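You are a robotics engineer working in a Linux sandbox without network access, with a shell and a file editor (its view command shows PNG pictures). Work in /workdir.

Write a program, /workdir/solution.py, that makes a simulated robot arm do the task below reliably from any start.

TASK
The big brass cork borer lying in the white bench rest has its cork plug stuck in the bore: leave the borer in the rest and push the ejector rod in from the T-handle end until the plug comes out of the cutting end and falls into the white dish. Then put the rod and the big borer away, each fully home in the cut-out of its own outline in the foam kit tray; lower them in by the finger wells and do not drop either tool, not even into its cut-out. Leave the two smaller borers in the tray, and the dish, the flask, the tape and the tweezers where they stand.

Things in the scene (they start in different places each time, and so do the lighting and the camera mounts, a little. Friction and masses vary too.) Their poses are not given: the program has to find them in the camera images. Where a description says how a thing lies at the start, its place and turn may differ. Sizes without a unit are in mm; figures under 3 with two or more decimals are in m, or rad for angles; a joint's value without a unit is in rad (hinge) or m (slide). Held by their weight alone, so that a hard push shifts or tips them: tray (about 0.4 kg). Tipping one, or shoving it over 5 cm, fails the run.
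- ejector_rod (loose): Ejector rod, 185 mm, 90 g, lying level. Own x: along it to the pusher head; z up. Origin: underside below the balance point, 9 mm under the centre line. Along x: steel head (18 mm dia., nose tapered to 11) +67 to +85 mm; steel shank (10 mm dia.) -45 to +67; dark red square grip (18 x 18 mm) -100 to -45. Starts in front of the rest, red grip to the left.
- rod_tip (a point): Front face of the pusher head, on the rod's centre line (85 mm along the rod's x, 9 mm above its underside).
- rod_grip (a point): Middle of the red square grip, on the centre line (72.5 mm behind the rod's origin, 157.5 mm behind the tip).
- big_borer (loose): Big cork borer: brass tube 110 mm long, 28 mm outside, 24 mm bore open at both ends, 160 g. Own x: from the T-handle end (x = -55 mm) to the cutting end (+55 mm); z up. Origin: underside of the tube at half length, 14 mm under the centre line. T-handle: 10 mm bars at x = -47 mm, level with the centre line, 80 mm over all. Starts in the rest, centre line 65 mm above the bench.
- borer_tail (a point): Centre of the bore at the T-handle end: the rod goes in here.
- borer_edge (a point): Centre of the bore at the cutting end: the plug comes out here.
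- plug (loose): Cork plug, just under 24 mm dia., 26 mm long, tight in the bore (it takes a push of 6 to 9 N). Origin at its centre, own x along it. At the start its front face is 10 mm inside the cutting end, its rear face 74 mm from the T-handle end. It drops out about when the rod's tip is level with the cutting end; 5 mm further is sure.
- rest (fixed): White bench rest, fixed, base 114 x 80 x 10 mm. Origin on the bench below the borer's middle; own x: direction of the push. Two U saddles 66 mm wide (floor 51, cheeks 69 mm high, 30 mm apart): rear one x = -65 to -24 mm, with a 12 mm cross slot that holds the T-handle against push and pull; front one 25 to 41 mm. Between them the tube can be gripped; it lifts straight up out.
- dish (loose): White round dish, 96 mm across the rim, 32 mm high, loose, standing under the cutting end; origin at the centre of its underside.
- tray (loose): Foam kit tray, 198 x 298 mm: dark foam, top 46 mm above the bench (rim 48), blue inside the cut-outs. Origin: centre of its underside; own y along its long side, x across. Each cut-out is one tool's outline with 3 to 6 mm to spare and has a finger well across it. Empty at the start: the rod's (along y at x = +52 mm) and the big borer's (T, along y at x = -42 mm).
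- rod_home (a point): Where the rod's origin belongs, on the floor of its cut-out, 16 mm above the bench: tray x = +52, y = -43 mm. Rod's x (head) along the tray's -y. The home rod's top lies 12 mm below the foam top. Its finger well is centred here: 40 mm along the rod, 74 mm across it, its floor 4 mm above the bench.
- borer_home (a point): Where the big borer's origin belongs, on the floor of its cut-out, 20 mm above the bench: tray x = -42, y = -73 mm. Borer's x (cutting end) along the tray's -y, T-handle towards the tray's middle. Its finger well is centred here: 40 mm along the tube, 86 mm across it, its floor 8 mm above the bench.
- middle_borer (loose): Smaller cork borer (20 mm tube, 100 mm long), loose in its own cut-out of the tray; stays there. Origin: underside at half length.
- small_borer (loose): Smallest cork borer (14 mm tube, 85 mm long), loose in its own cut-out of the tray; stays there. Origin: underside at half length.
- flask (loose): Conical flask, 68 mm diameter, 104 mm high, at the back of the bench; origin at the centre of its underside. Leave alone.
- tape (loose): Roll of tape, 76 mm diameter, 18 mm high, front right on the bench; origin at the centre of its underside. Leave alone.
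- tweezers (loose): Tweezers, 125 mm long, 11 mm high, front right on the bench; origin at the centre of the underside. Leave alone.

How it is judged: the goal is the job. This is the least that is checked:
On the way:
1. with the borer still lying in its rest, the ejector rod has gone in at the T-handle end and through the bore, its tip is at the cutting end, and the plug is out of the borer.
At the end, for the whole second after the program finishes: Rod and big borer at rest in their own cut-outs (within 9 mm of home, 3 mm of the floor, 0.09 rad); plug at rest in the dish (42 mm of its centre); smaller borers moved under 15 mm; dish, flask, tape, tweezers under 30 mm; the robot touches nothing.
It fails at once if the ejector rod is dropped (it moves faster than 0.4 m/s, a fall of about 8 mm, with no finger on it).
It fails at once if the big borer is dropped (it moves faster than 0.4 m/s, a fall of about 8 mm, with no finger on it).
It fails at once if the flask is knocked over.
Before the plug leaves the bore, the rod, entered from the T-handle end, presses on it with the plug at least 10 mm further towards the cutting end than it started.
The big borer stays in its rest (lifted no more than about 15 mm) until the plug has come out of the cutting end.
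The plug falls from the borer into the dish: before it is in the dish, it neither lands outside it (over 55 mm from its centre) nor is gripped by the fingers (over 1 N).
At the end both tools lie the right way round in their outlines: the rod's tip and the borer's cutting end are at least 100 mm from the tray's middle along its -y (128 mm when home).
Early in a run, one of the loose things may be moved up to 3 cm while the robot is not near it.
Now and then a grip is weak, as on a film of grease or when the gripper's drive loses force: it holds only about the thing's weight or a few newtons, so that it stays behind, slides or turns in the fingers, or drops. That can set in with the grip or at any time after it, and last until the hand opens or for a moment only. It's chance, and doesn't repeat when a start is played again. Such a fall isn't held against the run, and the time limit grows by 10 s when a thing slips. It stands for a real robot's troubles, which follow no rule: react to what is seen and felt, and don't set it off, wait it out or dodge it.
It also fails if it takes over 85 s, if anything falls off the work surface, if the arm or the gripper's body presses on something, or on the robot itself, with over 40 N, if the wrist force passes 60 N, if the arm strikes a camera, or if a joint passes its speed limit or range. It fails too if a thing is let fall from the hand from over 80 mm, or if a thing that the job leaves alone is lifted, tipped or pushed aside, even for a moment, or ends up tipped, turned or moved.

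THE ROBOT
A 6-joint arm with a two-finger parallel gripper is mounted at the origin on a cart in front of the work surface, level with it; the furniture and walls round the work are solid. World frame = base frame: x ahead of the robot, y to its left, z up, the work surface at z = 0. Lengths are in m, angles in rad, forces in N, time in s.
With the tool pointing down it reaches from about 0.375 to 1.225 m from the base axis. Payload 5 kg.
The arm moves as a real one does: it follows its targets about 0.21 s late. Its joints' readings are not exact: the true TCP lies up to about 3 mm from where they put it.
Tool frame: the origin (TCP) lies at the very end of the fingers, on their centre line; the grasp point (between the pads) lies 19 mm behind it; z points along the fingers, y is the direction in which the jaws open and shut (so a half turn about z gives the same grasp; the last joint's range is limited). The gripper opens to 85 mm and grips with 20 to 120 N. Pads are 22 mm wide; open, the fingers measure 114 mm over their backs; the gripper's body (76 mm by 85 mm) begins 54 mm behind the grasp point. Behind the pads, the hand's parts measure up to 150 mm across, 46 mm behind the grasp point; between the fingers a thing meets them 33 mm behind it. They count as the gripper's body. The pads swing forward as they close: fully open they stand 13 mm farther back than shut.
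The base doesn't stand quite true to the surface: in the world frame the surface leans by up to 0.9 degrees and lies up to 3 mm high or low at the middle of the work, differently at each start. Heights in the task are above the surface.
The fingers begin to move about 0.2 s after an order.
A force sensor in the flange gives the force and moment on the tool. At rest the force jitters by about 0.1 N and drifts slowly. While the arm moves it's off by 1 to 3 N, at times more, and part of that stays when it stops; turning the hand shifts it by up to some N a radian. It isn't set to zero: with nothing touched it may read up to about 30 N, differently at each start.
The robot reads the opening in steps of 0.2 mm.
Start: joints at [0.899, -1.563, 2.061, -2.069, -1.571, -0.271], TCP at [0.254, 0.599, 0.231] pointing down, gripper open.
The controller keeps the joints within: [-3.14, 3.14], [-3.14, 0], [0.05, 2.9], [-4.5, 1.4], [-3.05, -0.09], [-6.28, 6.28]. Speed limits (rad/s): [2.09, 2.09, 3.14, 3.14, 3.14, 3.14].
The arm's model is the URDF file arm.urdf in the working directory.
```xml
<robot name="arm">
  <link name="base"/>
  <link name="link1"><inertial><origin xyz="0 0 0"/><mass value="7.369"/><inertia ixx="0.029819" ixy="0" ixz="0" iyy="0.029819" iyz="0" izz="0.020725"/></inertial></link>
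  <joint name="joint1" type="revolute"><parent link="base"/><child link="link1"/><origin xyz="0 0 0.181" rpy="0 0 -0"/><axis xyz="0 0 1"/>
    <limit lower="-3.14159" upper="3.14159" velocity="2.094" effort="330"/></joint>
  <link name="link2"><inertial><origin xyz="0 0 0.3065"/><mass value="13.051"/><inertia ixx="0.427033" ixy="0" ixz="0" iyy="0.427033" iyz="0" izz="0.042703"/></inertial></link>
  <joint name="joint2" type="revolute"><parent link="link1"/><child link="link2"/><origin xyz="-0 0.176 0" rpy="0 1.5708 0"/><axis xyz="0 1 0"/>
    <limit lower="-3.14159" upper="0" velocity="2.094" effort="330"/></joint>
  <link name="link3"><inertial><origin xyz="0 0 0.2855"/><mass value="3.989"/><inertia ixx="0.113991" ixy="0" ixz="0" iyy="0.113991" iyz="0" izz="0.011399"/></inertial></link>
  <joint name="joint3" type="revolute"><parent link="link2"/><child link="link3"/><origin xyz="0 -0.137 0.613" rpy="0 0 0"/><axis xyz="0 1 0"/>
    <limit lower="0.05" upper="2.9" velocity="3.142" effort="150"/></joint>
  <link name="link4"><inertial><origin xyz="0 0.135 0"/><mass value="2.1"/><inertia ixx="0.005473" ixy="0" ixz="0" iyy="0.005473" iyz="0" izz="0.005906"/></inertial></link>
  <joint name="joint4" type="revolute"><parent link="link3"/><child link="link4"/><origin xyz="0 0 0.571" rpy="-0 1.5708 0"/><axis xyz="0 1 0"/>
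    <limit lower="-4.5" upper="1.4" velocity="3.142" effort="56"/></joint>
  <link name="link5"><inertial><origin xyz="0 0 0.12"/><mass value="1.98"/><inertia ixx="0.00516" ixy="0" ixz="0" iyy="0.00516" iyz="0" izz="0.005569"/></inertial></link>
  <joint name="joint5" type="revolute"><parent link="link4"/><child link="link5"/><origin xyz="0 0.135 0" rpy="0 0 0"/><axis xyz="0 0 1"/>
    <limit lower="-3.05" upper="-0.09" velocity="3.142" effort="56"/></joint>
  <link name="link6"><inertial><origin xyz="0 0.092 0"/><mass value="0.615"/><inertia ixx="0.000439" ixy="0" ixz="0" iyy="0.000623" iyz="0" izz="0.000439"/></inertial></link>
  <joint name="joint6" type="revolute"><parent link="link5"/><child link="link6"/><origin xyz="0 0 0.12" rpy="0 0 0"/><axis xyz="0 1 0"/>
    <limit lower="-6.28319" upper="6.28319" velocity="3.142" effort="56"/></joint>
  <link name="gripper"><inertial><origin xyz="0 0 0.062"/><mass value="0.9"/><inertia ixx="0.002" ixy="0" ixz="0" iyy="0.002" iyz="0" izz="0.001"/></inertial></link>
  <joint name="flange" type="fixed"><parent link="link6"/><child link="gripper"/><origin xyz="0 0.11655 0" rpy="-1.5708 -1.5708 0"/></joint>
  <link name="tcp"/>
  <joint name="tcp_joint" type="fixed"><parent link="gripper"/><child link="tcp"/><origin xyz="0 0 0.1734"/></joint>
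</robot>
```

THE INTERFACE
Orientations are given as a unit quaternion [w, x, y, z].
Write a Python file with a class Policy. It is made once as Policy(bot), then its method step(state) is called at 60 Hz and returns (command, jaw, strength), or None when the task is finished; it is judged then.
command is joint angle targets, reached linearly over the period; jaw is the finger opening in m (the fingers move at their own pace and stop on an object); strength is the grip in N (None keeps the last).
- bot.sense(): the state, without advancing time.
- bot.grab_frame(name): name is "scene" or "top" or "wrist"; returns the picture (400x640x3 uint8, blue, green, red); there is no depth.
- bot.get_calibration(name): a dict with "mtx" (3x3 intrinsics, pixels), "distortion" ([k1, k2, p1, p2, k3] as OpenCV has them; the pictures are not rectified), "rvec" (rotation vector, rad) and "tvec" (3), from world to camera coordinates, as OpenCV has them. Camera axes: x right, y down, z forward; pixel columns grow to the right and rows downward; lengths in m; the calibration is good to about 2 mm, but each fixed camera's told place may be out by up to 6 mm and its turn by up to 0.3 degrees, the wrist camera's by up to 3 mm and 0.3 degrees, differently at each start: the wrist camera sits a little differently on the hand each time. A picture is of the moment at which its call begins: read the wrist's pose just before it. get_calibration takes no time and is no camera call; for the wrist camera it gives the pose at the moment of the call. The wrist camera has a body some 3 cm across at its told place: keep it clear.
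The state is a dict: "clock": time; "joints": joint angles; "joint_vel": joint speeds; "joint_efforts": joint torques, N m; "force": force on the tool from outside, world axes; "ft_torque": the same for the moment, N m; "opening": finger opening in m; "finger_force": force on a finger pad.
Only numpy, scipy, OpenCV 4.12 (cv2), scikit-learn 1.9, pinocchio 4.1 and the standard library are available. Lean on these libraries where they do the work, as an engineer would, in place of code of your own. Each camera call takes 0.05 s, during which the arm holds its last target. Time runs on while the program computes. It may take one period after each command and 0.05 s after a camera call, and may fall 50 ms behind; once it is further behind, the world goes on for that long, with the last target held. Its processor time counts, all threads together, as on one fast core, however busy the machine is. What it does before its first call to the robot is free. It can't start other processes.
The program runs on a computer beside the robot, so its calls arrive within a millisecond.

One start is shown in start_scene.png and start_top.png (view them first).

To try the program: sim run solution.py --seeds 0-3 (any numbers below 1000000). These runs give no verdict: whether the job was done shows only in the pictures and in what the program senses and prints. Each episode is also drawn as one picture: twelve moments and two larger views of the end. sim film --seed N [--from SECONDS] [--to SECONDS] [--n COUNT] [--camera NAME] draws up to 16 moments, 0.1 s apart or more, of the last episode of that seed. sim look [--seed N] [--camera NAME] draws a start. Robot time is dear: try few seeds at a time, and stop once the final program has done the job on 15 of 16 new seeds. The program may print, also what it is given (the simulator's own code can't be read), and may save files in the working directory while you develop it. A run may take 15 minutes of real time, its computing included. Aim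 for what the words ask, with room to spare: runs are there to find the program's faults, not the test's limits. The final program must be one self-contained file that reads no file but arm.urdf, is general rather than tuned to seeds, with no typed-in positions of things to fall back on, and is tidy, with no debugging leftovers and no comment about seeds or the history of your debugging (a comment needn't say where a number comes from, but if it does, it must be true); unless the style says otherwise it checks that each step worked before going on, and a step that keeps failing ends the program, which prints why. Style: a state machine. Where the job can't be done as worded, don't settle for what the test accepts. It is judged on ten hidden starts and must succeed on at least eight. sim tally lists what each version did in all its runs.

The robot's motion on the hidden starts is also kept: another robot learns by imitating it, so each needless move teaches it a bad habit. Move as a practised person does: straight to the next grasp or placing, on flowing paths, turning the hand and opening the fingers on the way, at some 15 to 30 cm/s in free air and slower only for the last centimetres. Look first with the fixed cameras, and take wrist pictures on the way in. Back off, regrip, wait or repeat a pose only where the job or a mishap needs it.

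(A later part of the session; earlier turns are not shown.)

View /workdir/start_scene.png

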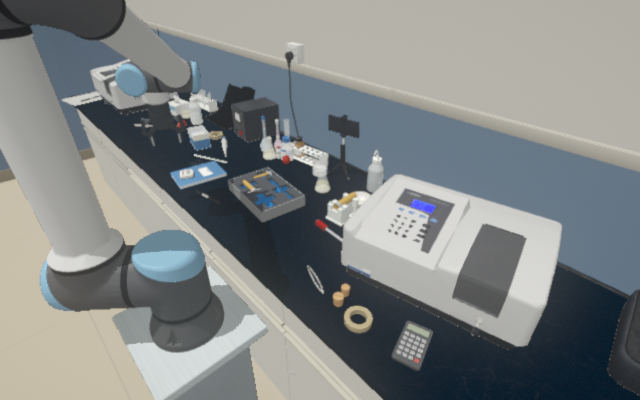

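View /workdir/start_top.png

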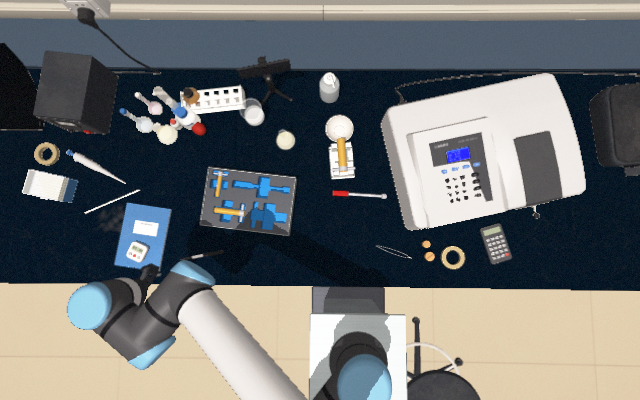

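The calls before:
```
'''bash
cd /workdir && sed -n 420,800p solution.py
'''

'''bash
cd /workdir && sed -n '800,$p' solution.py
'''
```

```text
    MOUNT, BENCH, TOP, LAG = slice(0, 6), slice(6, 9), slice(24, 30), 30
    SLOTS = {TRAY: slice(9, 14), ROD: slice(14, 19), BORER: slice(19, 24)}

    def __init__(self):
        self.mean = np.zeros(31)
        self.mean[self.LAG] = 0.004
        spreads = np.repeat([1.5 * MM, 0.002, 3 * MM, 0.008, 0, 3.5 * MM, 0.003, 0.004],
                            [3, 3, 1, 2, 15, 3, 3, 1])
        self.covariance = np.diag(spreads ** 2)
        self.middle = np.zeros(3)      # the point about which the bench leans
        self.rough = set()             # parts too vaguely placed for an edge fit
        self.level = {}                # whether each part's height and pitch are known

    def bench(self, state=None):
        height, lean_x, lean_y = (self.mean if state is None else state)[self.BENCH]
        return frame(self.middle + [0, 0, height], (lean_x, lean_y, 0)) @ frame(-self.middle)

    def pose(self, part, state=None):
        x, y, turn, z, dip = (self.mean if state is None else state)[self.SLOTS[part]]
        return self.bench(state) @ frame((x, y, z), (0, 0, turn)) @ frame(turn=(0, dip, 0))

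    def mounted_camera(self, view, state):
        error = state[self.TOP if view.hand is None else self.MOUNT]
        return view.camera @ frame(error[:3], error[3:])

    def camera(self, view, state=None):
        """The camera's pose in the middle of a picture's exposure."""
        state = self.mean if state is None else state
        back = state[self.LAG] * view.trail
        return self.mounted_camera(view, state) @ frame(back[:3], back[3:])

    def hand_in_camera(self, view, state=None):
        return inverse(self.mounted_camera(view, self.mean if state is None else state)) @ view.hand

    @property
    def exposure(self):
        """The exposure time, erring on the long side."""
        return 2 * max(self.mean[self.LAG] + 1.5 * np.sqrt(self.covariance[self.LAG, self.LAG]), 0.0)

    def put(self, part, pose, spread=4 * MM, level=True):
        """Forget where a part was and start again from a rough pose."""
        slot, local = self.SLOTS[part], inverse(self.bench()) @ pose
        self.mean[slot] = local[0, 3], local[1, 3], heading(local), local[2, 3], pitch(local)
        self.covariance[slot] = self.covariance[:, slot] = 0
        upright = [0.2 * MM, 0.001] if level else [8 * MM, 0.15]
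        self.covariance[slot, slot] = np.diag(np.square([spread, spread, 0.06, *upright]))
        self.level[part] = level
        self.rough.discard(part)

    def calibrate(self, view):
        """Correct the camera's mount by the finger pads, which must be wide open."""
        self.mean, self.covariance, edges = fit_edges(
            view, pad_edges, lambda state: self.hand_in_camera(view, state),
            self.mean, self.covariance, last_row=330)
        return len(edges) > 30

    def refine(self, view, part):
        """Fit a part's edges; tells whether enough of them were in the picture."""
        mean, covariance, edges = fit_edges(
            view, part.edges,
            lambda state: inverse(self.camera(view, state)) @ self.pose(part, state),
            self.mean, self.covariance, (5, 3, 2) if view.hand is None else (11, 5, 3), self.exposure)
        if len(edges) < 25:
            return False
        self.mean, self.covariance = mean, covariance
        return True

    def in_sight(self, view, part):
        pose = inverse(self.camera(view)) @ self.pose(part)
        edges = part.edges(inverse(pose)[:3, 3] / MM)
        return view.shows(view.project(apply(pose, edges[:, :3] * MM))).sum() >= 25

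    def sure(self, part):
        """Whether the part's place is known well enough to work on it."""
        slot = self.SLOTS[part]
        return np.linalg.eigvalsh(self.covariance[slot, slot][:2, :2])[-1] < (1.6 * MM) ** 2

    def track(self, view, part):
        """Refine a part, after catching up with it if it is not where it was thought."""
        if not self.in_sight(view, part):
            return
        believed = self.pose(part)
        camera = self.camera(view)
        score, pose = match(view, camera, part, believed, 45 * MM, 0.12, 3 * MM)
        if score > GOOD_MATCH and (part in self.rough
                                   or score > match(view, camera, part, believed, 3 * MM, 0, 3 * MM)[0] + 0.15):
            self.put(part, pose, level=self.level[part])
        if part not in self.rough:
            self.refine(view, part)

    def flatten(self, part, heights):
        """Take a part that is measured as nearly flat at one of these heights to be exactly so."""
        slot = self.SLOTS[part]
        *_, height, dip = self.mean[slot]
        nearest = min(heights, key=lambda level: abs(level - height))
        if not self.level[part] and abs(height - nearest) < 3.5 * MM and abs(dip) < 0.05:
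            self.put(part, self.pose(part), spread=1 * MM)
            self.mean[slot][3:] = nearest, 0


# ------------------------------------------------------------------ motion

class Arm:
    """Kinematics of the tool centre point."""

    def __init__(self):
        self.model = pin.buildModelFromUrdf("arm.urdf")
        self.data = self.model.createData()
        self.tcp = self.model.getFrameId("tcp")

    def forward(self, joints):
        pin.framesForwardKinematics(self.model, self.data, np.asarray(joints))
        return self.data.oMf[self.tcp].homogeneous.copy()

    def solve(self, pose, joints):
        for _ in range(6):
            now = self.forward(joints)
            error = np.concatenate([pose[:3, 3] - now[:3, 3], pin.log3(pose[:3, :3] @ now[:3, :3].T)])
            if np.abs(error).max() < 1e-5:
                break
            jacobian = pin.computeFrameJacobian(self.model, self.data, joints, self.tcp,
                                                pin.LOCAL_WORLD_ALIGNED)
            joints = joints + np.linalg.solve(jacobian, error)
        return np.clip(joints, self.model.lowerPositionLimit, self.model.upperPositionLimit)


def to_pose(point):
    """Hand pose from x, y, z, heading and the tilts about the world's x and y."""
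    return frame(point[:3], (point[4], point[5], 0)) @ frame(turn=(0, 0, point[3])) @ DOWN


def to_point(pose):
    """The inverse of `to_pose`. Headings are centred on the job's, so the wrist never winds up."""
    axis = np.cross([0, 0, -1], pose[:3, 2])
    tilt = axis / np.sinc(np.arccos(min(-pose[2, 2], 1.0)) / np.pi)
    turn = wrap(heading(frame(turn=-tilt) @ pose) + np.pi / 4) - np.pi / 4
    return np.array([*pose[:3, 3], turn, *tilt[:2]])


@dataclass
class Stroke:
    """A move that speeds up and slows down smoothly, each over `ramp` seconds.

    The point `pivot` ahead of the fingers goes straight while the hand turns.
    """

    start: float
    cruise: float
    ramp: float
    source: np.ndarray
    target: np.ndarray
    pivot: float

    @property
    def end(self):
        return self.start + self.cruise + self.ramp

    def ramp_distance(self, time):
        share = min(max(time / self.ramp, 0.0), 1.0)
        return self.ramp * share ** 3 * (1 - share / 2) + max(time - self.ramp, 0.0)

    def offset(self, time):
        time -= self.start
        share = (self.ramp_distance(time) - self.ramp_distance(time - self.cruise)) / self.cruise
        offset = share * (self.target - self.source)
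        if self.pivot:
            turns = np.array([self.source[3], self.target[3], self.source[3] + offset[3]])
            offset[:2] += self.pivot * np.array([np.cos(turns), np.sin(turns)]) @ [1 - share, share, -1]
        return offset


class Path:
    """The hand's planned motion: a resting point plus overlapping strokes."""

    TURN_RATE = 1.4

    def __init__(self, point):
        self.base = self.goal = point
        self.strokes = []

    def add(self, now, pose, speed, ramp, pivot=0.0):
        """Append a stroke from the last goal to a new one; returns when it ends."""
        while self.strokes and self.strokes[0].end < now:
            self.base = self.base + self.strokes.pop(0).offset(now)
        target = to_point(pose)
        change = target - self.goal
        length = max(np.linalg.norm(change[:3]), abs(change[3]) * pivot)
        cruise = max(length / speed, np.linalg.norm(change[3:]) / self.TURN_RATE, 0.1)
        self.strokes.append(Stroke(now, cruise, ramp, self.goal, target, pivot))
        self.goal = target
        return self.strokes[-1].end

    def at(self, time):
        return self.base + sum(stroke.offset(time) for stroke in self.strokes)

    @property
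    def end(self):
        return max((stroke.end for stroke in self.strokes), default=0.0)


# --------------------------------------------------------------------- job

FAST, BRISK, GENTLE, CAREFUL, TOUCH = 0.28, 0.15, 0.08, 0.04, 0.007     # m/s
RAMP = 0.3
SERVO_LEAD = 0.12          # the targets run this far ahead to offset the arm's lag
CARRY_HEIGHT = 0.10        # of the fingertips: clears the borer in its rest
LOOK_HEIGHT = 0.20

ROD_TIP, ROD_AXIS = 0.085, 0.009
BORER_TAIL, BORER_AXIS, BORER_IN_REST = -0.055, 0.014, 0.051
REST_REAR, REST_HALF_WIDTH, REST_TOP = -0.065, 0.033, 0.069
TRAY_HALF_SIZE = np.array([0.099, 0.149])
KNUCKLE_ROOM = 0.055       # the hand needs this much to each side at the rest's height
# Depths of the rod's tip in the bore.
STAND_OFF, ENTERED, STAYS_IN, NEAR_PLUG, THROUGH = -0.024, 0.008, 0.035, 0.066, 0.117
HOMES = {ROD: frame((0.052, -0.043, 0.016), (0, 0, -np.pi / 2)),
         BORER: frame((-0.042, -0.073, 0.020), (0, 0, -np.pi / 2))}


@dataclass(frozen=True)
class Grasp:
    tool: Part
    along: float           # where the pads sit on the tool's x axis
    axis: float            # height of the tool's centre line
    depth: float           # how far the fingertips reach below the centre line
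    width: float
    opening: float
    strength: float

    @property
    def centre(self):
        return frame((self.along, 0, self.axis))

    def hand(self, roll=0.0):
        """The hand's pose in the tool's frame, rolled about the centre line."""
        depth = self.depth - 0.018 * abs(roll)
        return self.centre @ frame(turn=(roll, 0, 0)) @ frame((0, 0, -depth)) @ DOWN


BY_GRIP = Grasp(ROD, -0.0725, ROD_AXIS, 0.0075, 0.018, 0.029, 90)
BY_SHANK = Grasp(ROD, 0.0, ROD_AXIS, 0.008, 0.010, 0.026, 40)
BY_TUBE = Grasp(BORER, -0.003, BORER_AXIS, 0.012, 0.028, 0.042, 45)
GRIP_TO_TIP = ROD_TIP - BY_GRIP.along


class State(Enum):
    SURVEY = auto()        # find everything with the top camera
    PICK = auto()          # take the tool that the job needs next
    PUSH = auto()          # drive the rod through the bore
    REGRIP = auto()        # let a slipped rod rest in the bore, to take it again
    WITHDRAW = auto()      # draw the rod out of the bore
    SET_DOWN = auto()      # lay the held tool down, to take it again
    STOW = auto()          # lower the held tool into its cut-out
    FIND = auto()          # look for a tool whose place is in doubt
    DONE = auto()


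class Mishap(Exception):
    """A step went wrong in a way that can be put right."""


class Bump(Mishap):
    """The hand or the tool ran into something."""


class Failure(Exception):
    """The job cannot go on."""


class Policy:
    MAX_VISITS = 7         # to one state with one tool

    def __init__(self, bot):
        self.bot = bot
        self.arm = Arm()
        self.scene = Scene()
        self.routine = self.run()
        self.sensed = self.joints = self.path = None
        self.forces = deque(maxlen=6)
        self.jaw, self.strength = 0.085, BY_GRIP.strength
        self.ahead = 0.0               # extra lead that bridges a camera call
        self.next_picture = 0.0
        self.start_pose = None
        self.first_top = None          # the top picture at the start
        self.rest = None               # the borer's pose in its rest
        self.rod_start = None

        self.tool = ROD                # the tool being worked with
        self.grasp = None              # how it is held, if it is
        self.held = None               # its pose in the hand
        self.held_on_closing = None
        self.held_as_seen = None       # the same, as the camera saw it then
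        self.picked_at = None          # the hand's pose on closing
        self.slipped = False           # whether it may sit askew in the fingers
        self.shifts = deque(maxlen=3)  # its last measured shifts in the hand
        self.doubts = 0                # pictures in a row that did not show it in place
        self.plug_out = False

    def step(self, state):
        self.sensed = state
        self.forces.append(np.array(state["force"]))
        try:
            next(self.routine)
        except StopIteration:
            return None
        time = self.now + PERIOD + self.ahead
        point, later = self.path.at(time), self.path.at(time + 0.01)
        self.joints = self.arm.solve(to_pose(point + SERVO_LEAD * (later - point) / 0.01), self.joints)
        return self.joints, self.jaw, self.strength

    def run(self):
        """The state machine: each handler works its step and names the next state."""
        handlers = {State.SURVEY: self.survey, State.PICK: self.pick, State.PUSH: self.push,
                    State.REGRIP: self.regrip, State.WITHDRAW: self.withdraw,
                    State.SET_DOWN: self.set_down, State.STOW: self.stow, State.FIND: self.find}
        state, visits, trouble = State.SURVEY, Counter(), "none"
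        try:
            while state is not State.DONE:
                visits[state, self.tool] += 1
                if visits[state, self.tool] > self.MAX_VISITS:
                    raise Failure(f"it keeps failing (last trouble: {trouble})")
                try:
                    state = yield from handlers[state]()
                except Mishap as mishap:
                    trouble = str(mishap)
                    print(f"{self.now:.1f} s, {state.name}: {trouble}")
                    state = yield from self.recover(mishap)
            print(f"Done at {self.now:.1f} s: plug in the dish, rod and borer home.")
        except Failure as failure:
            print(f"Gave up in {state.name} with the {self.tool.name}: {failure}")

    # ---- states

    def survey(self):
        self.joints = np.array(self.sensed["joints"])
        self.path = Path(to_point(self.hand))
        self.start_pose = self.hand
        top = self.first_top = self.picture("top")
        middle = self.bench_point(top)
        tray = self.spot(top, TRAY, middle, 0.36, 0.7)
        rod = self.spot(top, ROD, middle @ frame(turn=(0, 0, -np.pi / 2)), 0.3, 1.0)
        borer = self.spot(top, BORER, raised(middle, BORER_IN_REST), 0.3, 0.7,
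                          ignore=lambda points: self.over_tray(points, tray))
        self.scene.middle[:2] = np.mean([tray, rod, borer], axis=0)[:2, 3]
        for part, pose in ((TRAY, tray), (ROD, rod), (BORER, borer)):
            self.scene.put(part, pose, spread=10 * MM)
        self.scene.rough = {TRAY, ROD}
        if not self.scene.calibrate(self.picture("wrist")):
            print("The finger pads were not seen: using the camera's mount as told.")
        yield
        return State.PICK

    def pick(self):
        in_bore = self.tool is ROD and self.rod_in_bore()
        if self.tool is BORER:
            grasp = BY_TUBE
        else:
            grasp = BY_SHANK if self.plug_out and not in_bore else BY_GRIP

        offset = (inverse(self.hand) @ self.grasp_pose(grasp))[:3, 3]
        if in_bore and self.scene.level[ROD]:
            yield from self.reach_into_bore()
        elif np.all(np.abs(offset) < (0.1, 0.006, 0.016)):
            yield from self.slide_to(grasp)
        else:
            yield from self.reach_for(grasp)
        if not (yield from self.close_on(grasp)):
            print(f"{self.now:.1f} s, PICK: no firm grip on the {grasp.tool.name}")
            return State.PICK

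        if grasp is BY_GRIP:
            return State.WITHDRAW if self.plug_out else State.PUSH
        # A rod that has tumbled may be rolled onto a corner of its grip; the bench lays it flat.
        return State.SET_DOWN if grasp is BY_SHANK and not self.scene.level[ROD] else State.STOW

    def push(self):
        self.rest = self.scene.pose(BORER)
        if not self.rod_in_bore():
            ready = self.hand_at_depth(STAND_OFF)
            lift = max(ready[2, 3] - self.goal[2, 3], 0.03)
            yield from self.move(raised(self.goal, lift), BRISK, look=self.watch_grip)
```

```text
            yield from self.move(raised(self.goal, lift), BRISK, look=self.watch_grip)
            yield from self.move(ready, FAST, pivot=GRIP_TO_TIP, ramp=0.4, overlap=0.3,
                                 look=self.watch_grip)
        else:
            yield from self.move(self.hand_at_depth(self.depth() - 0.003), CAREFUL, overlap=0.1)
        for depth, speed, limit in ((ENTERED, CAREFUL, 10), (NEAR_PLUG, 0.11, 14)):
            if depth > self.depth() + 0.005:
                yield from self.move(self.hand_at_depth(depth), speed, limit=limit, look=self.watch_grip)

        for extra in (0.0, 0.002, 0.004):
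            yield from self.move(lambda: self.hand_at_depth(THROUGH + extra), CAREFUL, overlap=0,
                                 limit=25, look=self.watch_grip, every=0.2)
            yield from self.settle()
            top = self.picture("top")
            if self.plug_in_dish(top):
                self.plug_out = True
                self.scene.track(top, TRAY)
                return State.WITHDRAW
        raise Failure("the rod is through the bore, but no plug is seen in the dish")

    def regrip(self):
        """Lower the rod until it lies in the bore by itself, let go, and see how deep it is."""
        if self.grasp is not None:
            lying = self.lying_in_bore(self.depth())
            yield from self.move(lying @ inverse(self.held), CAREFUL, overlap=0)
            yield from self.release(lying)
        yield from self.open_fingers(BY_GRIP.opening + 0.007)
        if not self.discover_in_bore(self.picture("wrist")):
            raise Mishap("the rod does not lie in the bore")
        return State.PICK

    def withdraw(self):
        yield from self.move(self.hand_at_depth(STAND_OFF), BRISK, overlap=0.2, limit=20)
        return State.SET_DOWN

    def set_down(self):
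        """Lay the tool back where it lay flat if the hand is still there, else on the bench."""
        view = yield from self.glance()
        if not self.grip_is_sound(view):
            self.follow_slip(view)
        if self.scene.level[self.tool] and np.linalg.norm((self.hand - self.picked_at)[:2, 3]) < 0.006:
            place = self.picked_at @ self.held_on_closing @ inverse(self.held)
        else:
            place = self.free_place() @ inverse(self.held)
            height = self.goal[2, 3]
            if self.grasp is not BY_GRIP and height < CARRY_HEIGHT:
                height = self.bench_height(self.goal) + CARRY_HEIGHT
                yield from self.move(raised(self.goal, height - self.goal[2, 3]), BRISK)
            pivot = GRIP_TO_TIP if self.grasp is BY_GRIP else 0.0
            yield from self.move(raised(place, height - place[2, 3]), FAST, pivot=pivot,
                                 ramp=0.4, overlap=0.3)
        yield from self.lower(place, 0.11)
        yield from self.release(place @ self.held)
        return State.PICK

    def stow(self):
        def home(height=0.0):
            return raised(self.scene.pose(TRAY) @ HOMES[self.tool] @ inverse(self.held), height)

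        def look(view):
            self.watch_grip(view)
            view.hide_held_tool()
            if self.scene.in_sight(view, TRAY):
                self.scene.refine(view, TRAY)

        self.scene.put(TRAY, self.scene.pose(TRAY), spread=3 * MM)
        carry = max(self.bench_height(self.goal) + CARRY_HEIGHT, self.goal[2, 3] + 0.03)
        yield from self.move(raised(self.goal, carry - self.goal[2, 3]),
                             0.22 if self.tool is ROD else 0.1, look=self.watch_grip)
        yield from self.move(lambda: home(carry - home()[2, 3]), FAST, ramp=0.4, overlap=0.35, look=look)
        yield from self.move(lambda: home(0.034), BRISK, look=look, every=0.2)
        if not self.scene.sure(TRAY):
            yield from self.find_tray()
            return State.STOW
        yield from self.lower(home(), GENTLE)
        yield from self.release(home() @ self.held)

        yield from self.move(raised(self.goal, carry + 0.01 - self.goal[2, 3]), 0.2, overlap=0.35)
        view = yield from self.glance()
        if not self.lies_at_home(view):
            raise Mishap(f"the {self.tool.name} is not seated in its cut-out")
        return (yield from self.next_tool())

    def next_tool(self):
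        if self.tool is ROD:
            self.tool = BORER
            return State.PICK
        yield from self.settle()
        return State.DONE

    def find(self):
        """Look down on where the tool was last; failing that, ask the top camera."""
        guess = self.scene.pose(self.tool)
        for _ in range(2):
            view = yield from self.hover_over(guess)
            if self.discover(view, guess, 0.15):
                if self.plug_out and self.lies_at_home(view):
                    return (yield from self.next_tool())
                return State.PICK
            yield from self.move(self.start_pose, FAST, overlap=0)
            top = self.picture("top")
            if not self.discover(top, guess, 0.35):
                break
            guess = self.scene.pose(self.tool)
        raise Failure("it is nowhere to be seen")

    def recover(self, mishap):
        """Stop, and choose the state that puts a mishap right."""
        if isinstance(mishap, Bump):
            back = self.hand - to_pose(self.path.at(self.now + 0.1))
            self.halt(self.hand)
            away = 0.006 * back[:3, 3] / max(np.linalg.norm(back[:3, 3]), 1e-6)
            self.path.add(self.now, frame(away) @ self.goal, GENTLE, 0.1)
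        else:
            self.halt(to_pose(self.path.at(self.now)))
        yield from self.wait(0.3)

        if self.grasp is None:
            return State.FIND
        depth = self.depth() if self.held_in_bore() else None
        if not self.tool_in_fingers():
            self.scene.put(self.tool, self.hand @ self.held)
            self.grasp = None
            return State.REGRIP if depth is not None and depth > STAYS_IN else State.FIND
        view = self.picture("wrist")
        if not self.grip_is_sound(view):
            self.follow_slip(view)
        if depth is None:
            return State.SET_DOWN
        return State.REGRIP if self.slipped and not self.plug_out and depth > NEAR_PLUG else State.WITHDRAW

    # ---- picking and placing

    def grasp_pose(self, grasp, height=0.0):
        """The hand's pose for a grasp, leaning away from the rest if that is too near."""
        tool, roll = self.scene.pose(grasp.tool), 0.0
        if grasp.tool is ROD and not self.rod_in_bore():
            gap = self.gap_to_rest(tool @ grasp.centre)
            roll = np.sign(gap) * np.clip((KNUCKLE_ROOM - abs(gap)) / (REST_TOP - ROD_AXIS), 0.0, 0.5)
        hand = tool @ grasp.hand(roll)
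        return raised(hand, height + max(self.bench_height(hand) + 0.5 * MM - hand[2, 3], 0.0))

    def gap_to_rest(self, pose):
        """Signed distance along the pose's y to the rear of the rest, where that is abreast."""
        rest = self.scene.pose(BORER) if self.rest is None else self.rest
        rear = np.linspace((REST_REAR, -REST_HALF_WIDTH, 0), (REST_REAR, REST_HALF_WIDTH, 0), 12)
        local = apply(inverse(pose) @ rest, rear)
        return min(local[np.abs(local[:, 0]) < 0.028, 1], key=abs, default=1.0)

    def reach_for(self, grasp):
        """Fly to a grasp from above, measuring the things in sight on the way."""
        def look(view):
            if grasp.tool is BORER:
                self.scene.refine(view, BORER)
                return
            self.scene.track(view, ROD)
            yield
            if self.rest is None:
                self.scene.track(view, TRAY)
                if self.scene.sure(ROD):
                    yield from self.measure_rest()
            elif not self.plug_out:
                self.scene.refine(view, BORER)

        self.jaw = grasp.opening
        if grasp.tool is BORER and self.scene.level[BORER]:
            self.scene.put(BORER, self.scene.pose(BORER), spread=3 * MM)
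        height = 0.065 if grasp.tool is BORER else 0.12
        yield from self.move(lambda: self.grasp_pose(grasp, height), FAST, ramp=0.4, overlap=0.4, look=look)
        yield from self.move(lambda: self.grasp_pose(grasp, 0.028), 0.18, look=look, every=0.2)
        if not self.scene.sure(grasp.tool) or self.rest is None:
            raise Mishap(f"the {grasp.tool.name} is not where it was expected")
        self.scene.flatten(grasp.tool, (0.0, BORER_IN_REST if grasp.tool is BORER else FOAM_TOP * MM))
        speed = GENTLE if self.scene.level[grasp.tool] else CAREFUL / 2
        yield from self.move(self.grasp_pose(grasp), speed, overlap=0.08, limit=12)

    def measure_rest(self):
        """Calibrate the top camera on what the wrist has measured, then measure the borer by it."""
        top = yield from self.glance("top")
        for part in (TRAY, ROD):
            if self.scene.sure(part):
                self.scene.refine(top, part)
        if self.scene.refine(self.first_top, BORER) and self.scene.sure(BORER):
            self.rest = self.scene.pose(BORER)

    def reach_into_bore(self):
        """Put the fingers round the grip of a rod that lies in the bore."""
        self.jaw = BY_GRIP.opening + 0.007
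        if self.goal[2, 3] > self.grasp_pose(BY_GRIP, 0.04)[2, 3]:
            yield from self.move(self.grasp_pose(BY_GRIP, 0.028), BRISK)
        yield from self.move(self.grasp_pose(BY_GRIP), CAREFUL, overlap=0.08, limit=12)

    def slide_to(self, grasp):
        """Shift the open fingers along a tool that they have just let go of."""
        view = yield from self.glance()
        if not (self.scene.refine(view, grasp.tool) and self.scene.sure(grasp.tool)):
            raise Mishap(f"the {grasp.tool.name} does not lie where it was put")
        self.jaw = max(self.jaw, grasp.opening)
        yield from self.move(self.grasp_pose(grasp, 0.003), BRISK, overlap=0.25, limit=12)
        yield from self.move(self.grasp_pose(grasp), CAREFUL, ramp=0.2, overlap=0.05, limit=12)

    def close_on(self, grasp):
        """Close the fingers; without a firm grip, open them again and return False."""
        self.jaw, self.strength = 0.0, grasp.strength
        deadline = self.now + 0.9
        while self.sensed["finger_force"] < 0.5 * grasp.strength and self.now < deadline:
            yield
        yield from self.wait(0.05)
        if self.now > deadline or abs(self.sensed["opening"] - grasp.width) > 0.005:
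            yield from self.open_fingers(grasp.opening)
            self.scene.put(grasp.tool, self.scene.pose(grasp.tool), 3 * MM, self.scene.level[grasp.tool])
            return False

        # The pads centre the tool and square it up; its place along and between them stays.
        self.grasp, self.picked_at, self.doubts = grasp, self.hand, 0
        self.slipped = grasp is not BY_GRIP and not self.scene.level[grasp.tool]
        if self.rod_start is None:
            self.rod_start = self.scene.pose(ROD)
        lying = inverse(self.picked_at) @ self.scene.pose(grasp.tool) @ grasp.centre
        self.held = (frame((lying[0, 3], 0, lying[2, 3])) @ DOWN
                     @ frame(turn=(0, np.arcsin(lying[2, 0]), 0)) @ inverse(grasp.centre))
        self.held_as_seen = self.held
        change = self.shift_in_hand(self.picture("wrist"), (2 * MM, 1.5 * MM, 0.3 * MM, 0.003, 0.02))
        if change is not None:
            self.held_as_seen = self.shifted(self.held, change)
            self.held = self.shifted(self.held, change * [1, 0, 0, 0, 0])
        self.held_on_closing = self.held
        self.shifts.extend(np.zeros((3, 5)))
        self.next_picture = self.now + 0.3
        return True

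    def lower(self, pose, speed):
        """Lower the held tool until it is felt to touch down at about the given hand pose.

        A tool that has slipped may touch early with one end, and has to be pressed flat.
        """
        if self.slipped:
            self.strength = 25
            yield from self.move(raised(pose, 8 * MM), GENTLE, overlap=0.1, limit=16)
        else:
            yield from self.move(raised(pose, 2 * MM), speed, overlap=0.08, limit=16)
        end = self.path.add(self.now, raised(pose, -3.5 * MM), TOUCH, 0.1)
        free = np.mean(self.forces, axis=0)[2]
        while self.now < end:
            yield
            nearly_down = self.hand[2, 3] < pose[2, 3] + 2 * MM
            if self.sensed["force"][2] - free > (3.5 if nearly_down else 10):
                self.halt(self.hand)
                break

    def release(self, lying):
        """Open the fingers on a tool that now lies at the given pose."""
        opening, self.grasp = self.grasp.opening, None
        self.scene.put(self.tool, lying, spread=3 * MM)
        yield from self.open_fingers(opening)

    def open_fingers(self, opening):
        self.jaw = opening
        deadline = self.now + 1.0
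        while self.sensed["opening"] < self.jaw - 0.003:
            if self.now > deadline:
                raise Failure("the fingers do not open")
            yield

    def free_place(self):
        """Where the rod lay at first, swung about its tip to give the hand room."""
        tray = self.scene.pose(TRAY)
        for turn in np.arange(0, 1.0, 0.05):
            place = (self.rod_start @ frame((ROD_TIP, 0, 0), (0, 0, turn)) @ frame((-ROD_TIP, 0, 0)))
            gaps = [abs(self.gap_to_rest(place @ grasp.centre)) for grasp in (BY_GRIP, BY_SHANK)]
            rear_end = apply(place, [(-0.11, -0.015, 0), (-0.11, 0.015, 0)])
            if min(gaps) > KNUCKLE_ROOM + 0.005 and not self.over_tray(rear_end, tray).any():
                break
        return raised(place, self.bench_height(place) - place[2, 3])

    def hand_at_depth(self, depth):
        """The hand's pose that has the rod on the bore's axis, its tip `depth` inside."""
        rod = self.rest @ frame((BORER_TAIL + depth - ROD_TIP, 0, BORER_AXIS - ROD_AXIS))
        return rod @ inverse(self.held)

    def lying_in_bore(self, depth):
        """The rod's pose when let go: its shank on the bore's mouth, its head against the wall."""
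        head = 0.0025 if depth < ROD_TIP else -0.0025
        rise = (head + 0.0065) / (depth - 0.007)
        return (self.rest @ frame((BORER_TAIL + depth - 0.007, 0, BORER_AXIS + head), (0, -rise, 0))
                @ frame((0.007 - ROD_TIP, 0, -ROD_AXIS)))

    def tip_in_rest(self):
        rod = self.scene.pose(ROD) if self.grasp is None else self.hand @ self.held
        return apply(inverse(self.rest) @ rod, (ROD_TIP, 0, ROD_AXIS)) - (BORER_TAIL, 0, BORER_AXIS)

    def depth(self):
        return self.tip_in_rest()[0]

    def rod_in_bore(self):
        if self.rest is None:
            return False
        depth, *aside = self.tip_in_rest()
        return -0.018 < depth < 0.14 and np.linalg.norm(aside) < 0.014

    def held_in_bore(self):
        return self.grasp is BY_GRIP and self.rod_in_bore()

    def head_in_bore(self):
        return self.held_in_bore() and self.depth() > 0.012

    # ---- watching the held tool

    def tool_in_fingers(self):
        return self.sensed["opening"] > 0.004

    def shifted(self, held, change):
        """A pose in the hand after a shift (x, y, z, pitch, turn) about the grasp's centre."""
        centre = self.grasp.centre
        return held @ centre @ frame(change[:3], (0, *change[3:])) @ inverse(centre)

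    def shift_in_hand(self, view, spread, reach=14):
        """How the tool has shifted since the fingers closed; None if it is not seen there."""
        hand = self.scene.hand_in_camera(view)
        change, _, edges = fit_edges(
            view, grip_edges if self.head_in_bore() else self.tool.edges,
            lambda change: hand @ self.shifted(self.held_as_seen, change),
            np.zeros(5), np.diag(np.square(spread)), (reach, 6, 3))
        ends = np.abs(edges[:, 4]) > 0.7
        return change if len(edges) >= 10 and ends.sum() >= 3 else None

    def grip_is_sound(self, view):
        """Whether the tool is still held well enough to go on; small shifts are taken up."""
        if self.head_in_bore():
            change = self.shift_in_hand(view, (4 * MM, 0.2 * MM, 0.5 * MM, 0.005, 0.002))
            return change is not None and abs(change[0]) < 2.5 * MM
        if self.grasp is BY_GRIP:
            change = self.shift_in_hand(view, (0.1 * MM, 0.3 * MM, 0.3 * MM, 0.04, 0.004))
            return change is not None and abs(change[3] * GRIP_TO_TIP - change[2]) < 3.5 * MM
        change = self.shift_in_hand(view, (4 * MM, 0.2 * MM, 2 * MM, 0.04, 0.002))
        if change is None or np.any(np.abs(change[[0, 2, 3]]) > (5 * MM, 6 * MM, 0.16)):
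            return False
        self.shifts.append(change)
        steady = np.median(self.shifts, axis=0)
        if np.any(np.abs(steady[[0, 2, 3]]) > (2 * MM, 2.5 * MM, 0.09)):
            self.take_up(steady)
        return True

    def watch_grip(self, view):
        self.doubts = 0 if self.grip_is_sound(view) else self.doubts + 1
        if self.doubts > 1:
            raise Mishap(f"the {self.tool.name} has moved in the fingers")
        if self.doubts:
            self.next_picture = self.now

    def follow_slip(self, view):
        """Take up a large slip, as far as the picture shows it."""
        if self.head_in_bore():
            depth = self.depth_in_picture(view)
            unslipped = self.depth() - (inverse(self.held_on_closing) @ self.held)[0, 3]
            change = None if depth is None else np.array([depth - unslipped, 0, 0, 0, 0])
        else:
            change = self.shift_in_hand(view, (15 * MM, 0.2 * MM, 2 * MM, 0.15, 0.002), reach=60)
        self.take_up(np.zeros(5) if change is None else change)

    def take_up(self, change):
        """Follow a shift along the tool and down between the pads; a dip goes on touching down."""
        self.slipped = True
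        self.held = self.shifted(self.held_on_closing, change * [1, 0, 1, 0, 0])

    # ---- looking

    def picture(self, camera):
        before = self.sensed["joints"] - View.TICK * np.asarray(self.sensed["joint_vel"])
        hands = (self.hand, self.arm.forward(before)) if camera == "wrist" else ()
        calibration = self.bot.get_calibration(camera)
        view = View(self.bot.grab_frame(camera), calibration, *hands)
        self.sensed = self.bot.sense()
        return view

    def glance(self, camera="wrist"):
        """A picture on the move; the target is led so that the arm does not falter."""
        self.ahead = 0.025
        yield
        self.ahead = 0.0
        return self.picture(camera)

    @staticmethod
    def bench_point(view):
        """Where a fixed camera's axis meets the bench."""
        eye, axis = view.camera[:3, 3], view.camera[:3, 2]
        return frame(eye - axis * eye[2] / axis[2])

    @staticmethod
    def over_tray(points, tray):
        return np.all(np.abs(apply(inverse(tray), points)[..., :2]) < TRAY_HALF_SIZE, axis=-1)

    def bench_height(self, pose):
        return apply(self.scene.bench(), (pose[0, 3], pose[1, 3], 0))[2]

    def spot(self, top, part, guess, reach, turn, ignore=None):
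        score, pose = search(top, top.camera, part, guess, reach, turn, ignore)
        if score < GOOD_MATCH:
            raise Failure(f"the top camera does not show the {part.name}")
        return pose

    def find_tray(self):
        """Rise with the held tool until the wrist camera shows enough of the tray to match it."""
        print(f"{self.now:.1f} s, STOW: the tray is not where it was expected")
        view = yield from self.hover_over(self.scene.pose(TRAY) @ frame((0, -0.05, 0), (0, 0, -np.pi / 2)))
        view.hide_held_tool()
        score, pose = search(view, self.scene.camera(view), TRAY, self.scene.pose(TRAY), 0.06, 0.3)
        if score < 0.3:
            raise Failure("the tray is nowhere to be seen")
        self.scene.put(TRAY, pose)

    def plug_in_dish(self, top):
        """Whether there is cork in the white dish, other than where a stuck plug would stand out."""
        cell = 2 * MM
        points = grid(frame((0.09, 0, BORER_AXIS)), 40, cell)
        plan = top.sample(top.project(apply(inverse(self.scene.camera(top)) @ self.rest, points)))
        x, y = points[..., 0], points[..., 1]
        cork = plan @ CHANNELS[BRASS] > 0.25 * (plan[..., 2] + 30)
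        white = np.argwhere((plan.min(axis=-1) > 120) & (x > 0.055) & ~cork)
        if len(white) < 100:
            return False
        dish = cv2.fillConvexPoly(np.zeros(cork.shape, np.uint8),
                                  cv2.convexHull(white[:, ::-1].astype(np.int32)), 1)
        fallen = cork & (dish > 0) & ((x > 0.083) | (np.abs(y) > 0.018))
        return fallen.sum() * cell ** 2 > (8 * MM) ** 2

    def lies_at_home(self, view):
        home = self.scene.pose(TRAY) @ HOMES[self.tool]
        camera = inverse(self.scene.camera(view))
        error, _, edges = fit_edges(
            view, self.tool.edges, lambda error: camera @ home @ frame(error[:3], (0, *error[3:])),
            np.zeros(5), np.diag(np.square([4 * MM, 4 * MM, 4 * MM, 0.05, 0.05])),
            exposure=self.scene.exposure)
        return len(edges) >= 25 and np.all(np.abs(error) < [8 * MM, 6 * MM, 5 * MM, 0.08, 0.08])

    def hover_over(self, pose):
        """Rise, bring a pose into the middle of the wrist picture and take one."""
        height = self.bench_height(pose) + LOOK_HEIGHT
        if self.goal[2, 3] < CARRY_HEIGHT:
            yield from self.move(raised(self.goal, 0.13 - self.goal[2, 3]), 0.2)
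        above = frame((pose[0, 3], pose[1, 3], height), (0, 0, heading(pose))) @ frame((-0.03, 0, 0))
        yield from self.move(above @ DOWN, FAST, overlap=0)
        yield from self.settle()
        return self.picture("wrist")

    def depth_in_picture(self, view):
        """How deep a rod lies in the bore, from where its grip meets the shank; None if it does not."""
        depths = np.arange(STAYS_IN, THROUGH + 0.01, MM)
        along = np.arange(-64.5, -35.0)
        points = np.column_stack([along * MM, 0 * along, np.full(len(along), ROD_AXIS + 0.005)])
        camera = inverse(self.scene.camera(view))
        pixels = view.project(np.array([apply(camera @ self.lying_in_bore(depth), points)
                                        for depth in depths]))
        red = colour_mask(view.sample(pixels), RED, MM)
        scores = red[:, along < -45].mean(axis=1) - red[:, along > -45].mean(axis=1)
        return depths[scores.argmax()] if scores.max() > 0.6 else None

    def discover_in_bore(self, view):
        depth = self.depth_in_picture(view)
        if depth is not None:
            self.scene.put(ROD, self.lying_in_bore(depth))
        return depth is not None

    def discover(self, view, guess, reach):
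        """Search a picture for the tool at each height at which it may have come to lie."""
        if self.tool is ROD and self.rest is not None and self.discover_in_bore(view):
            return True
        tray, tool = self.scene.pose(TRAY), self.tool
        camera = self.scene.camera(view)

        def small_borers(points):
            return self.over_tray(points, tray) & (apply(inverse(tray), points)[..., 1] > 0.005)

        flat = self.scene.bench() @ frame((guess[0, 3], guess[1, 3], 0), (0, 0, heading(guess)))
        score, pose = max((search(view, camera, tool, raised(flat, height), reach, np.pi,
                                  small_borers if tool is BORER else None)
                           for height in (0.0, 0.022, 0.048)), key=lambda found: found[0])
        if score < 0.4:
            return False
        # The T-handle does not show against the white rest, so there the borer can match end for end.
        if (tool is BORER and np.linalg.norm((pose - self.rest)[:3, 3]) < 0.035
                and pose[:3, 0] @ self.rest[:3, 0] < 0):
            pose = pose @ frame((BRASS_START * MM - BORER_TAIL, 0, 0), (0, 0, np.pi))
        self.scene.put(tool, pose, level=False)
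        if view.hand is not None:
            self.scene.refine(view, tool)
        return True

    # ---- moving

    @property
    def now(self):
        return self.sensed["clock"]

    @property
    def hand(self):
        return self.arm.forward(self.sensed["joints"])

    @property
    def goal(self):
        return to_pose(self.path.goal)

    def halt(self, pose):
        self.path = Path(to_point(pose))

    def wait(self, seconds):
        end = self.now + seconds
        while self.now < end:
            yield

    def settle(self):
        yield from self.wait(self.path.end + 0.12 - self.now)

    def move(self, target, speed, ramp=RAMP, overlap=RAMP, pivot=0.0, limit=28.0, look=None, every=0.3):
        """Start a stroke and follow it until `overlap` seconds before its end.

        `target` is a hand pose, or a function giving one that is asked again
        after each picture. `look` gets a wrist picture `every` so many seconds
        and may be a generator, to spread its work. A change of force above
        `limit`, or the loss of the held tool, raises a mishap.
        """
        aim = target if callable(target) else lambda: target
        end = self.path.add(self.now, aim(), speed, ramp, pivot)
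        free = np.mean(self.forces, axis=0)
        while self.now < end - overlap - PERIOD:
            if look and self.now >= self.next_picture:
                self.next_picture = self.now + every
                view = yield from self.glance()
                yield from look(view) or ()
                if callable(target):
                    large = np.linalg.norm((aim() - self.goal)[:3, 3]) > 5 * MM
                    corrected = self.path.add(self.now, aim(), BRISK, 0.2)
                    end = max(end, corrected) if large else end
            yield
            if np.linalg.norm(self.sensed["force"] - free) > limit:
                raise Bump("ran into something")
            if self.grasp is not None and not self.tool_in_fingers():
                raise Mishap(f"the {self.tool.name} has left the fingers")
```

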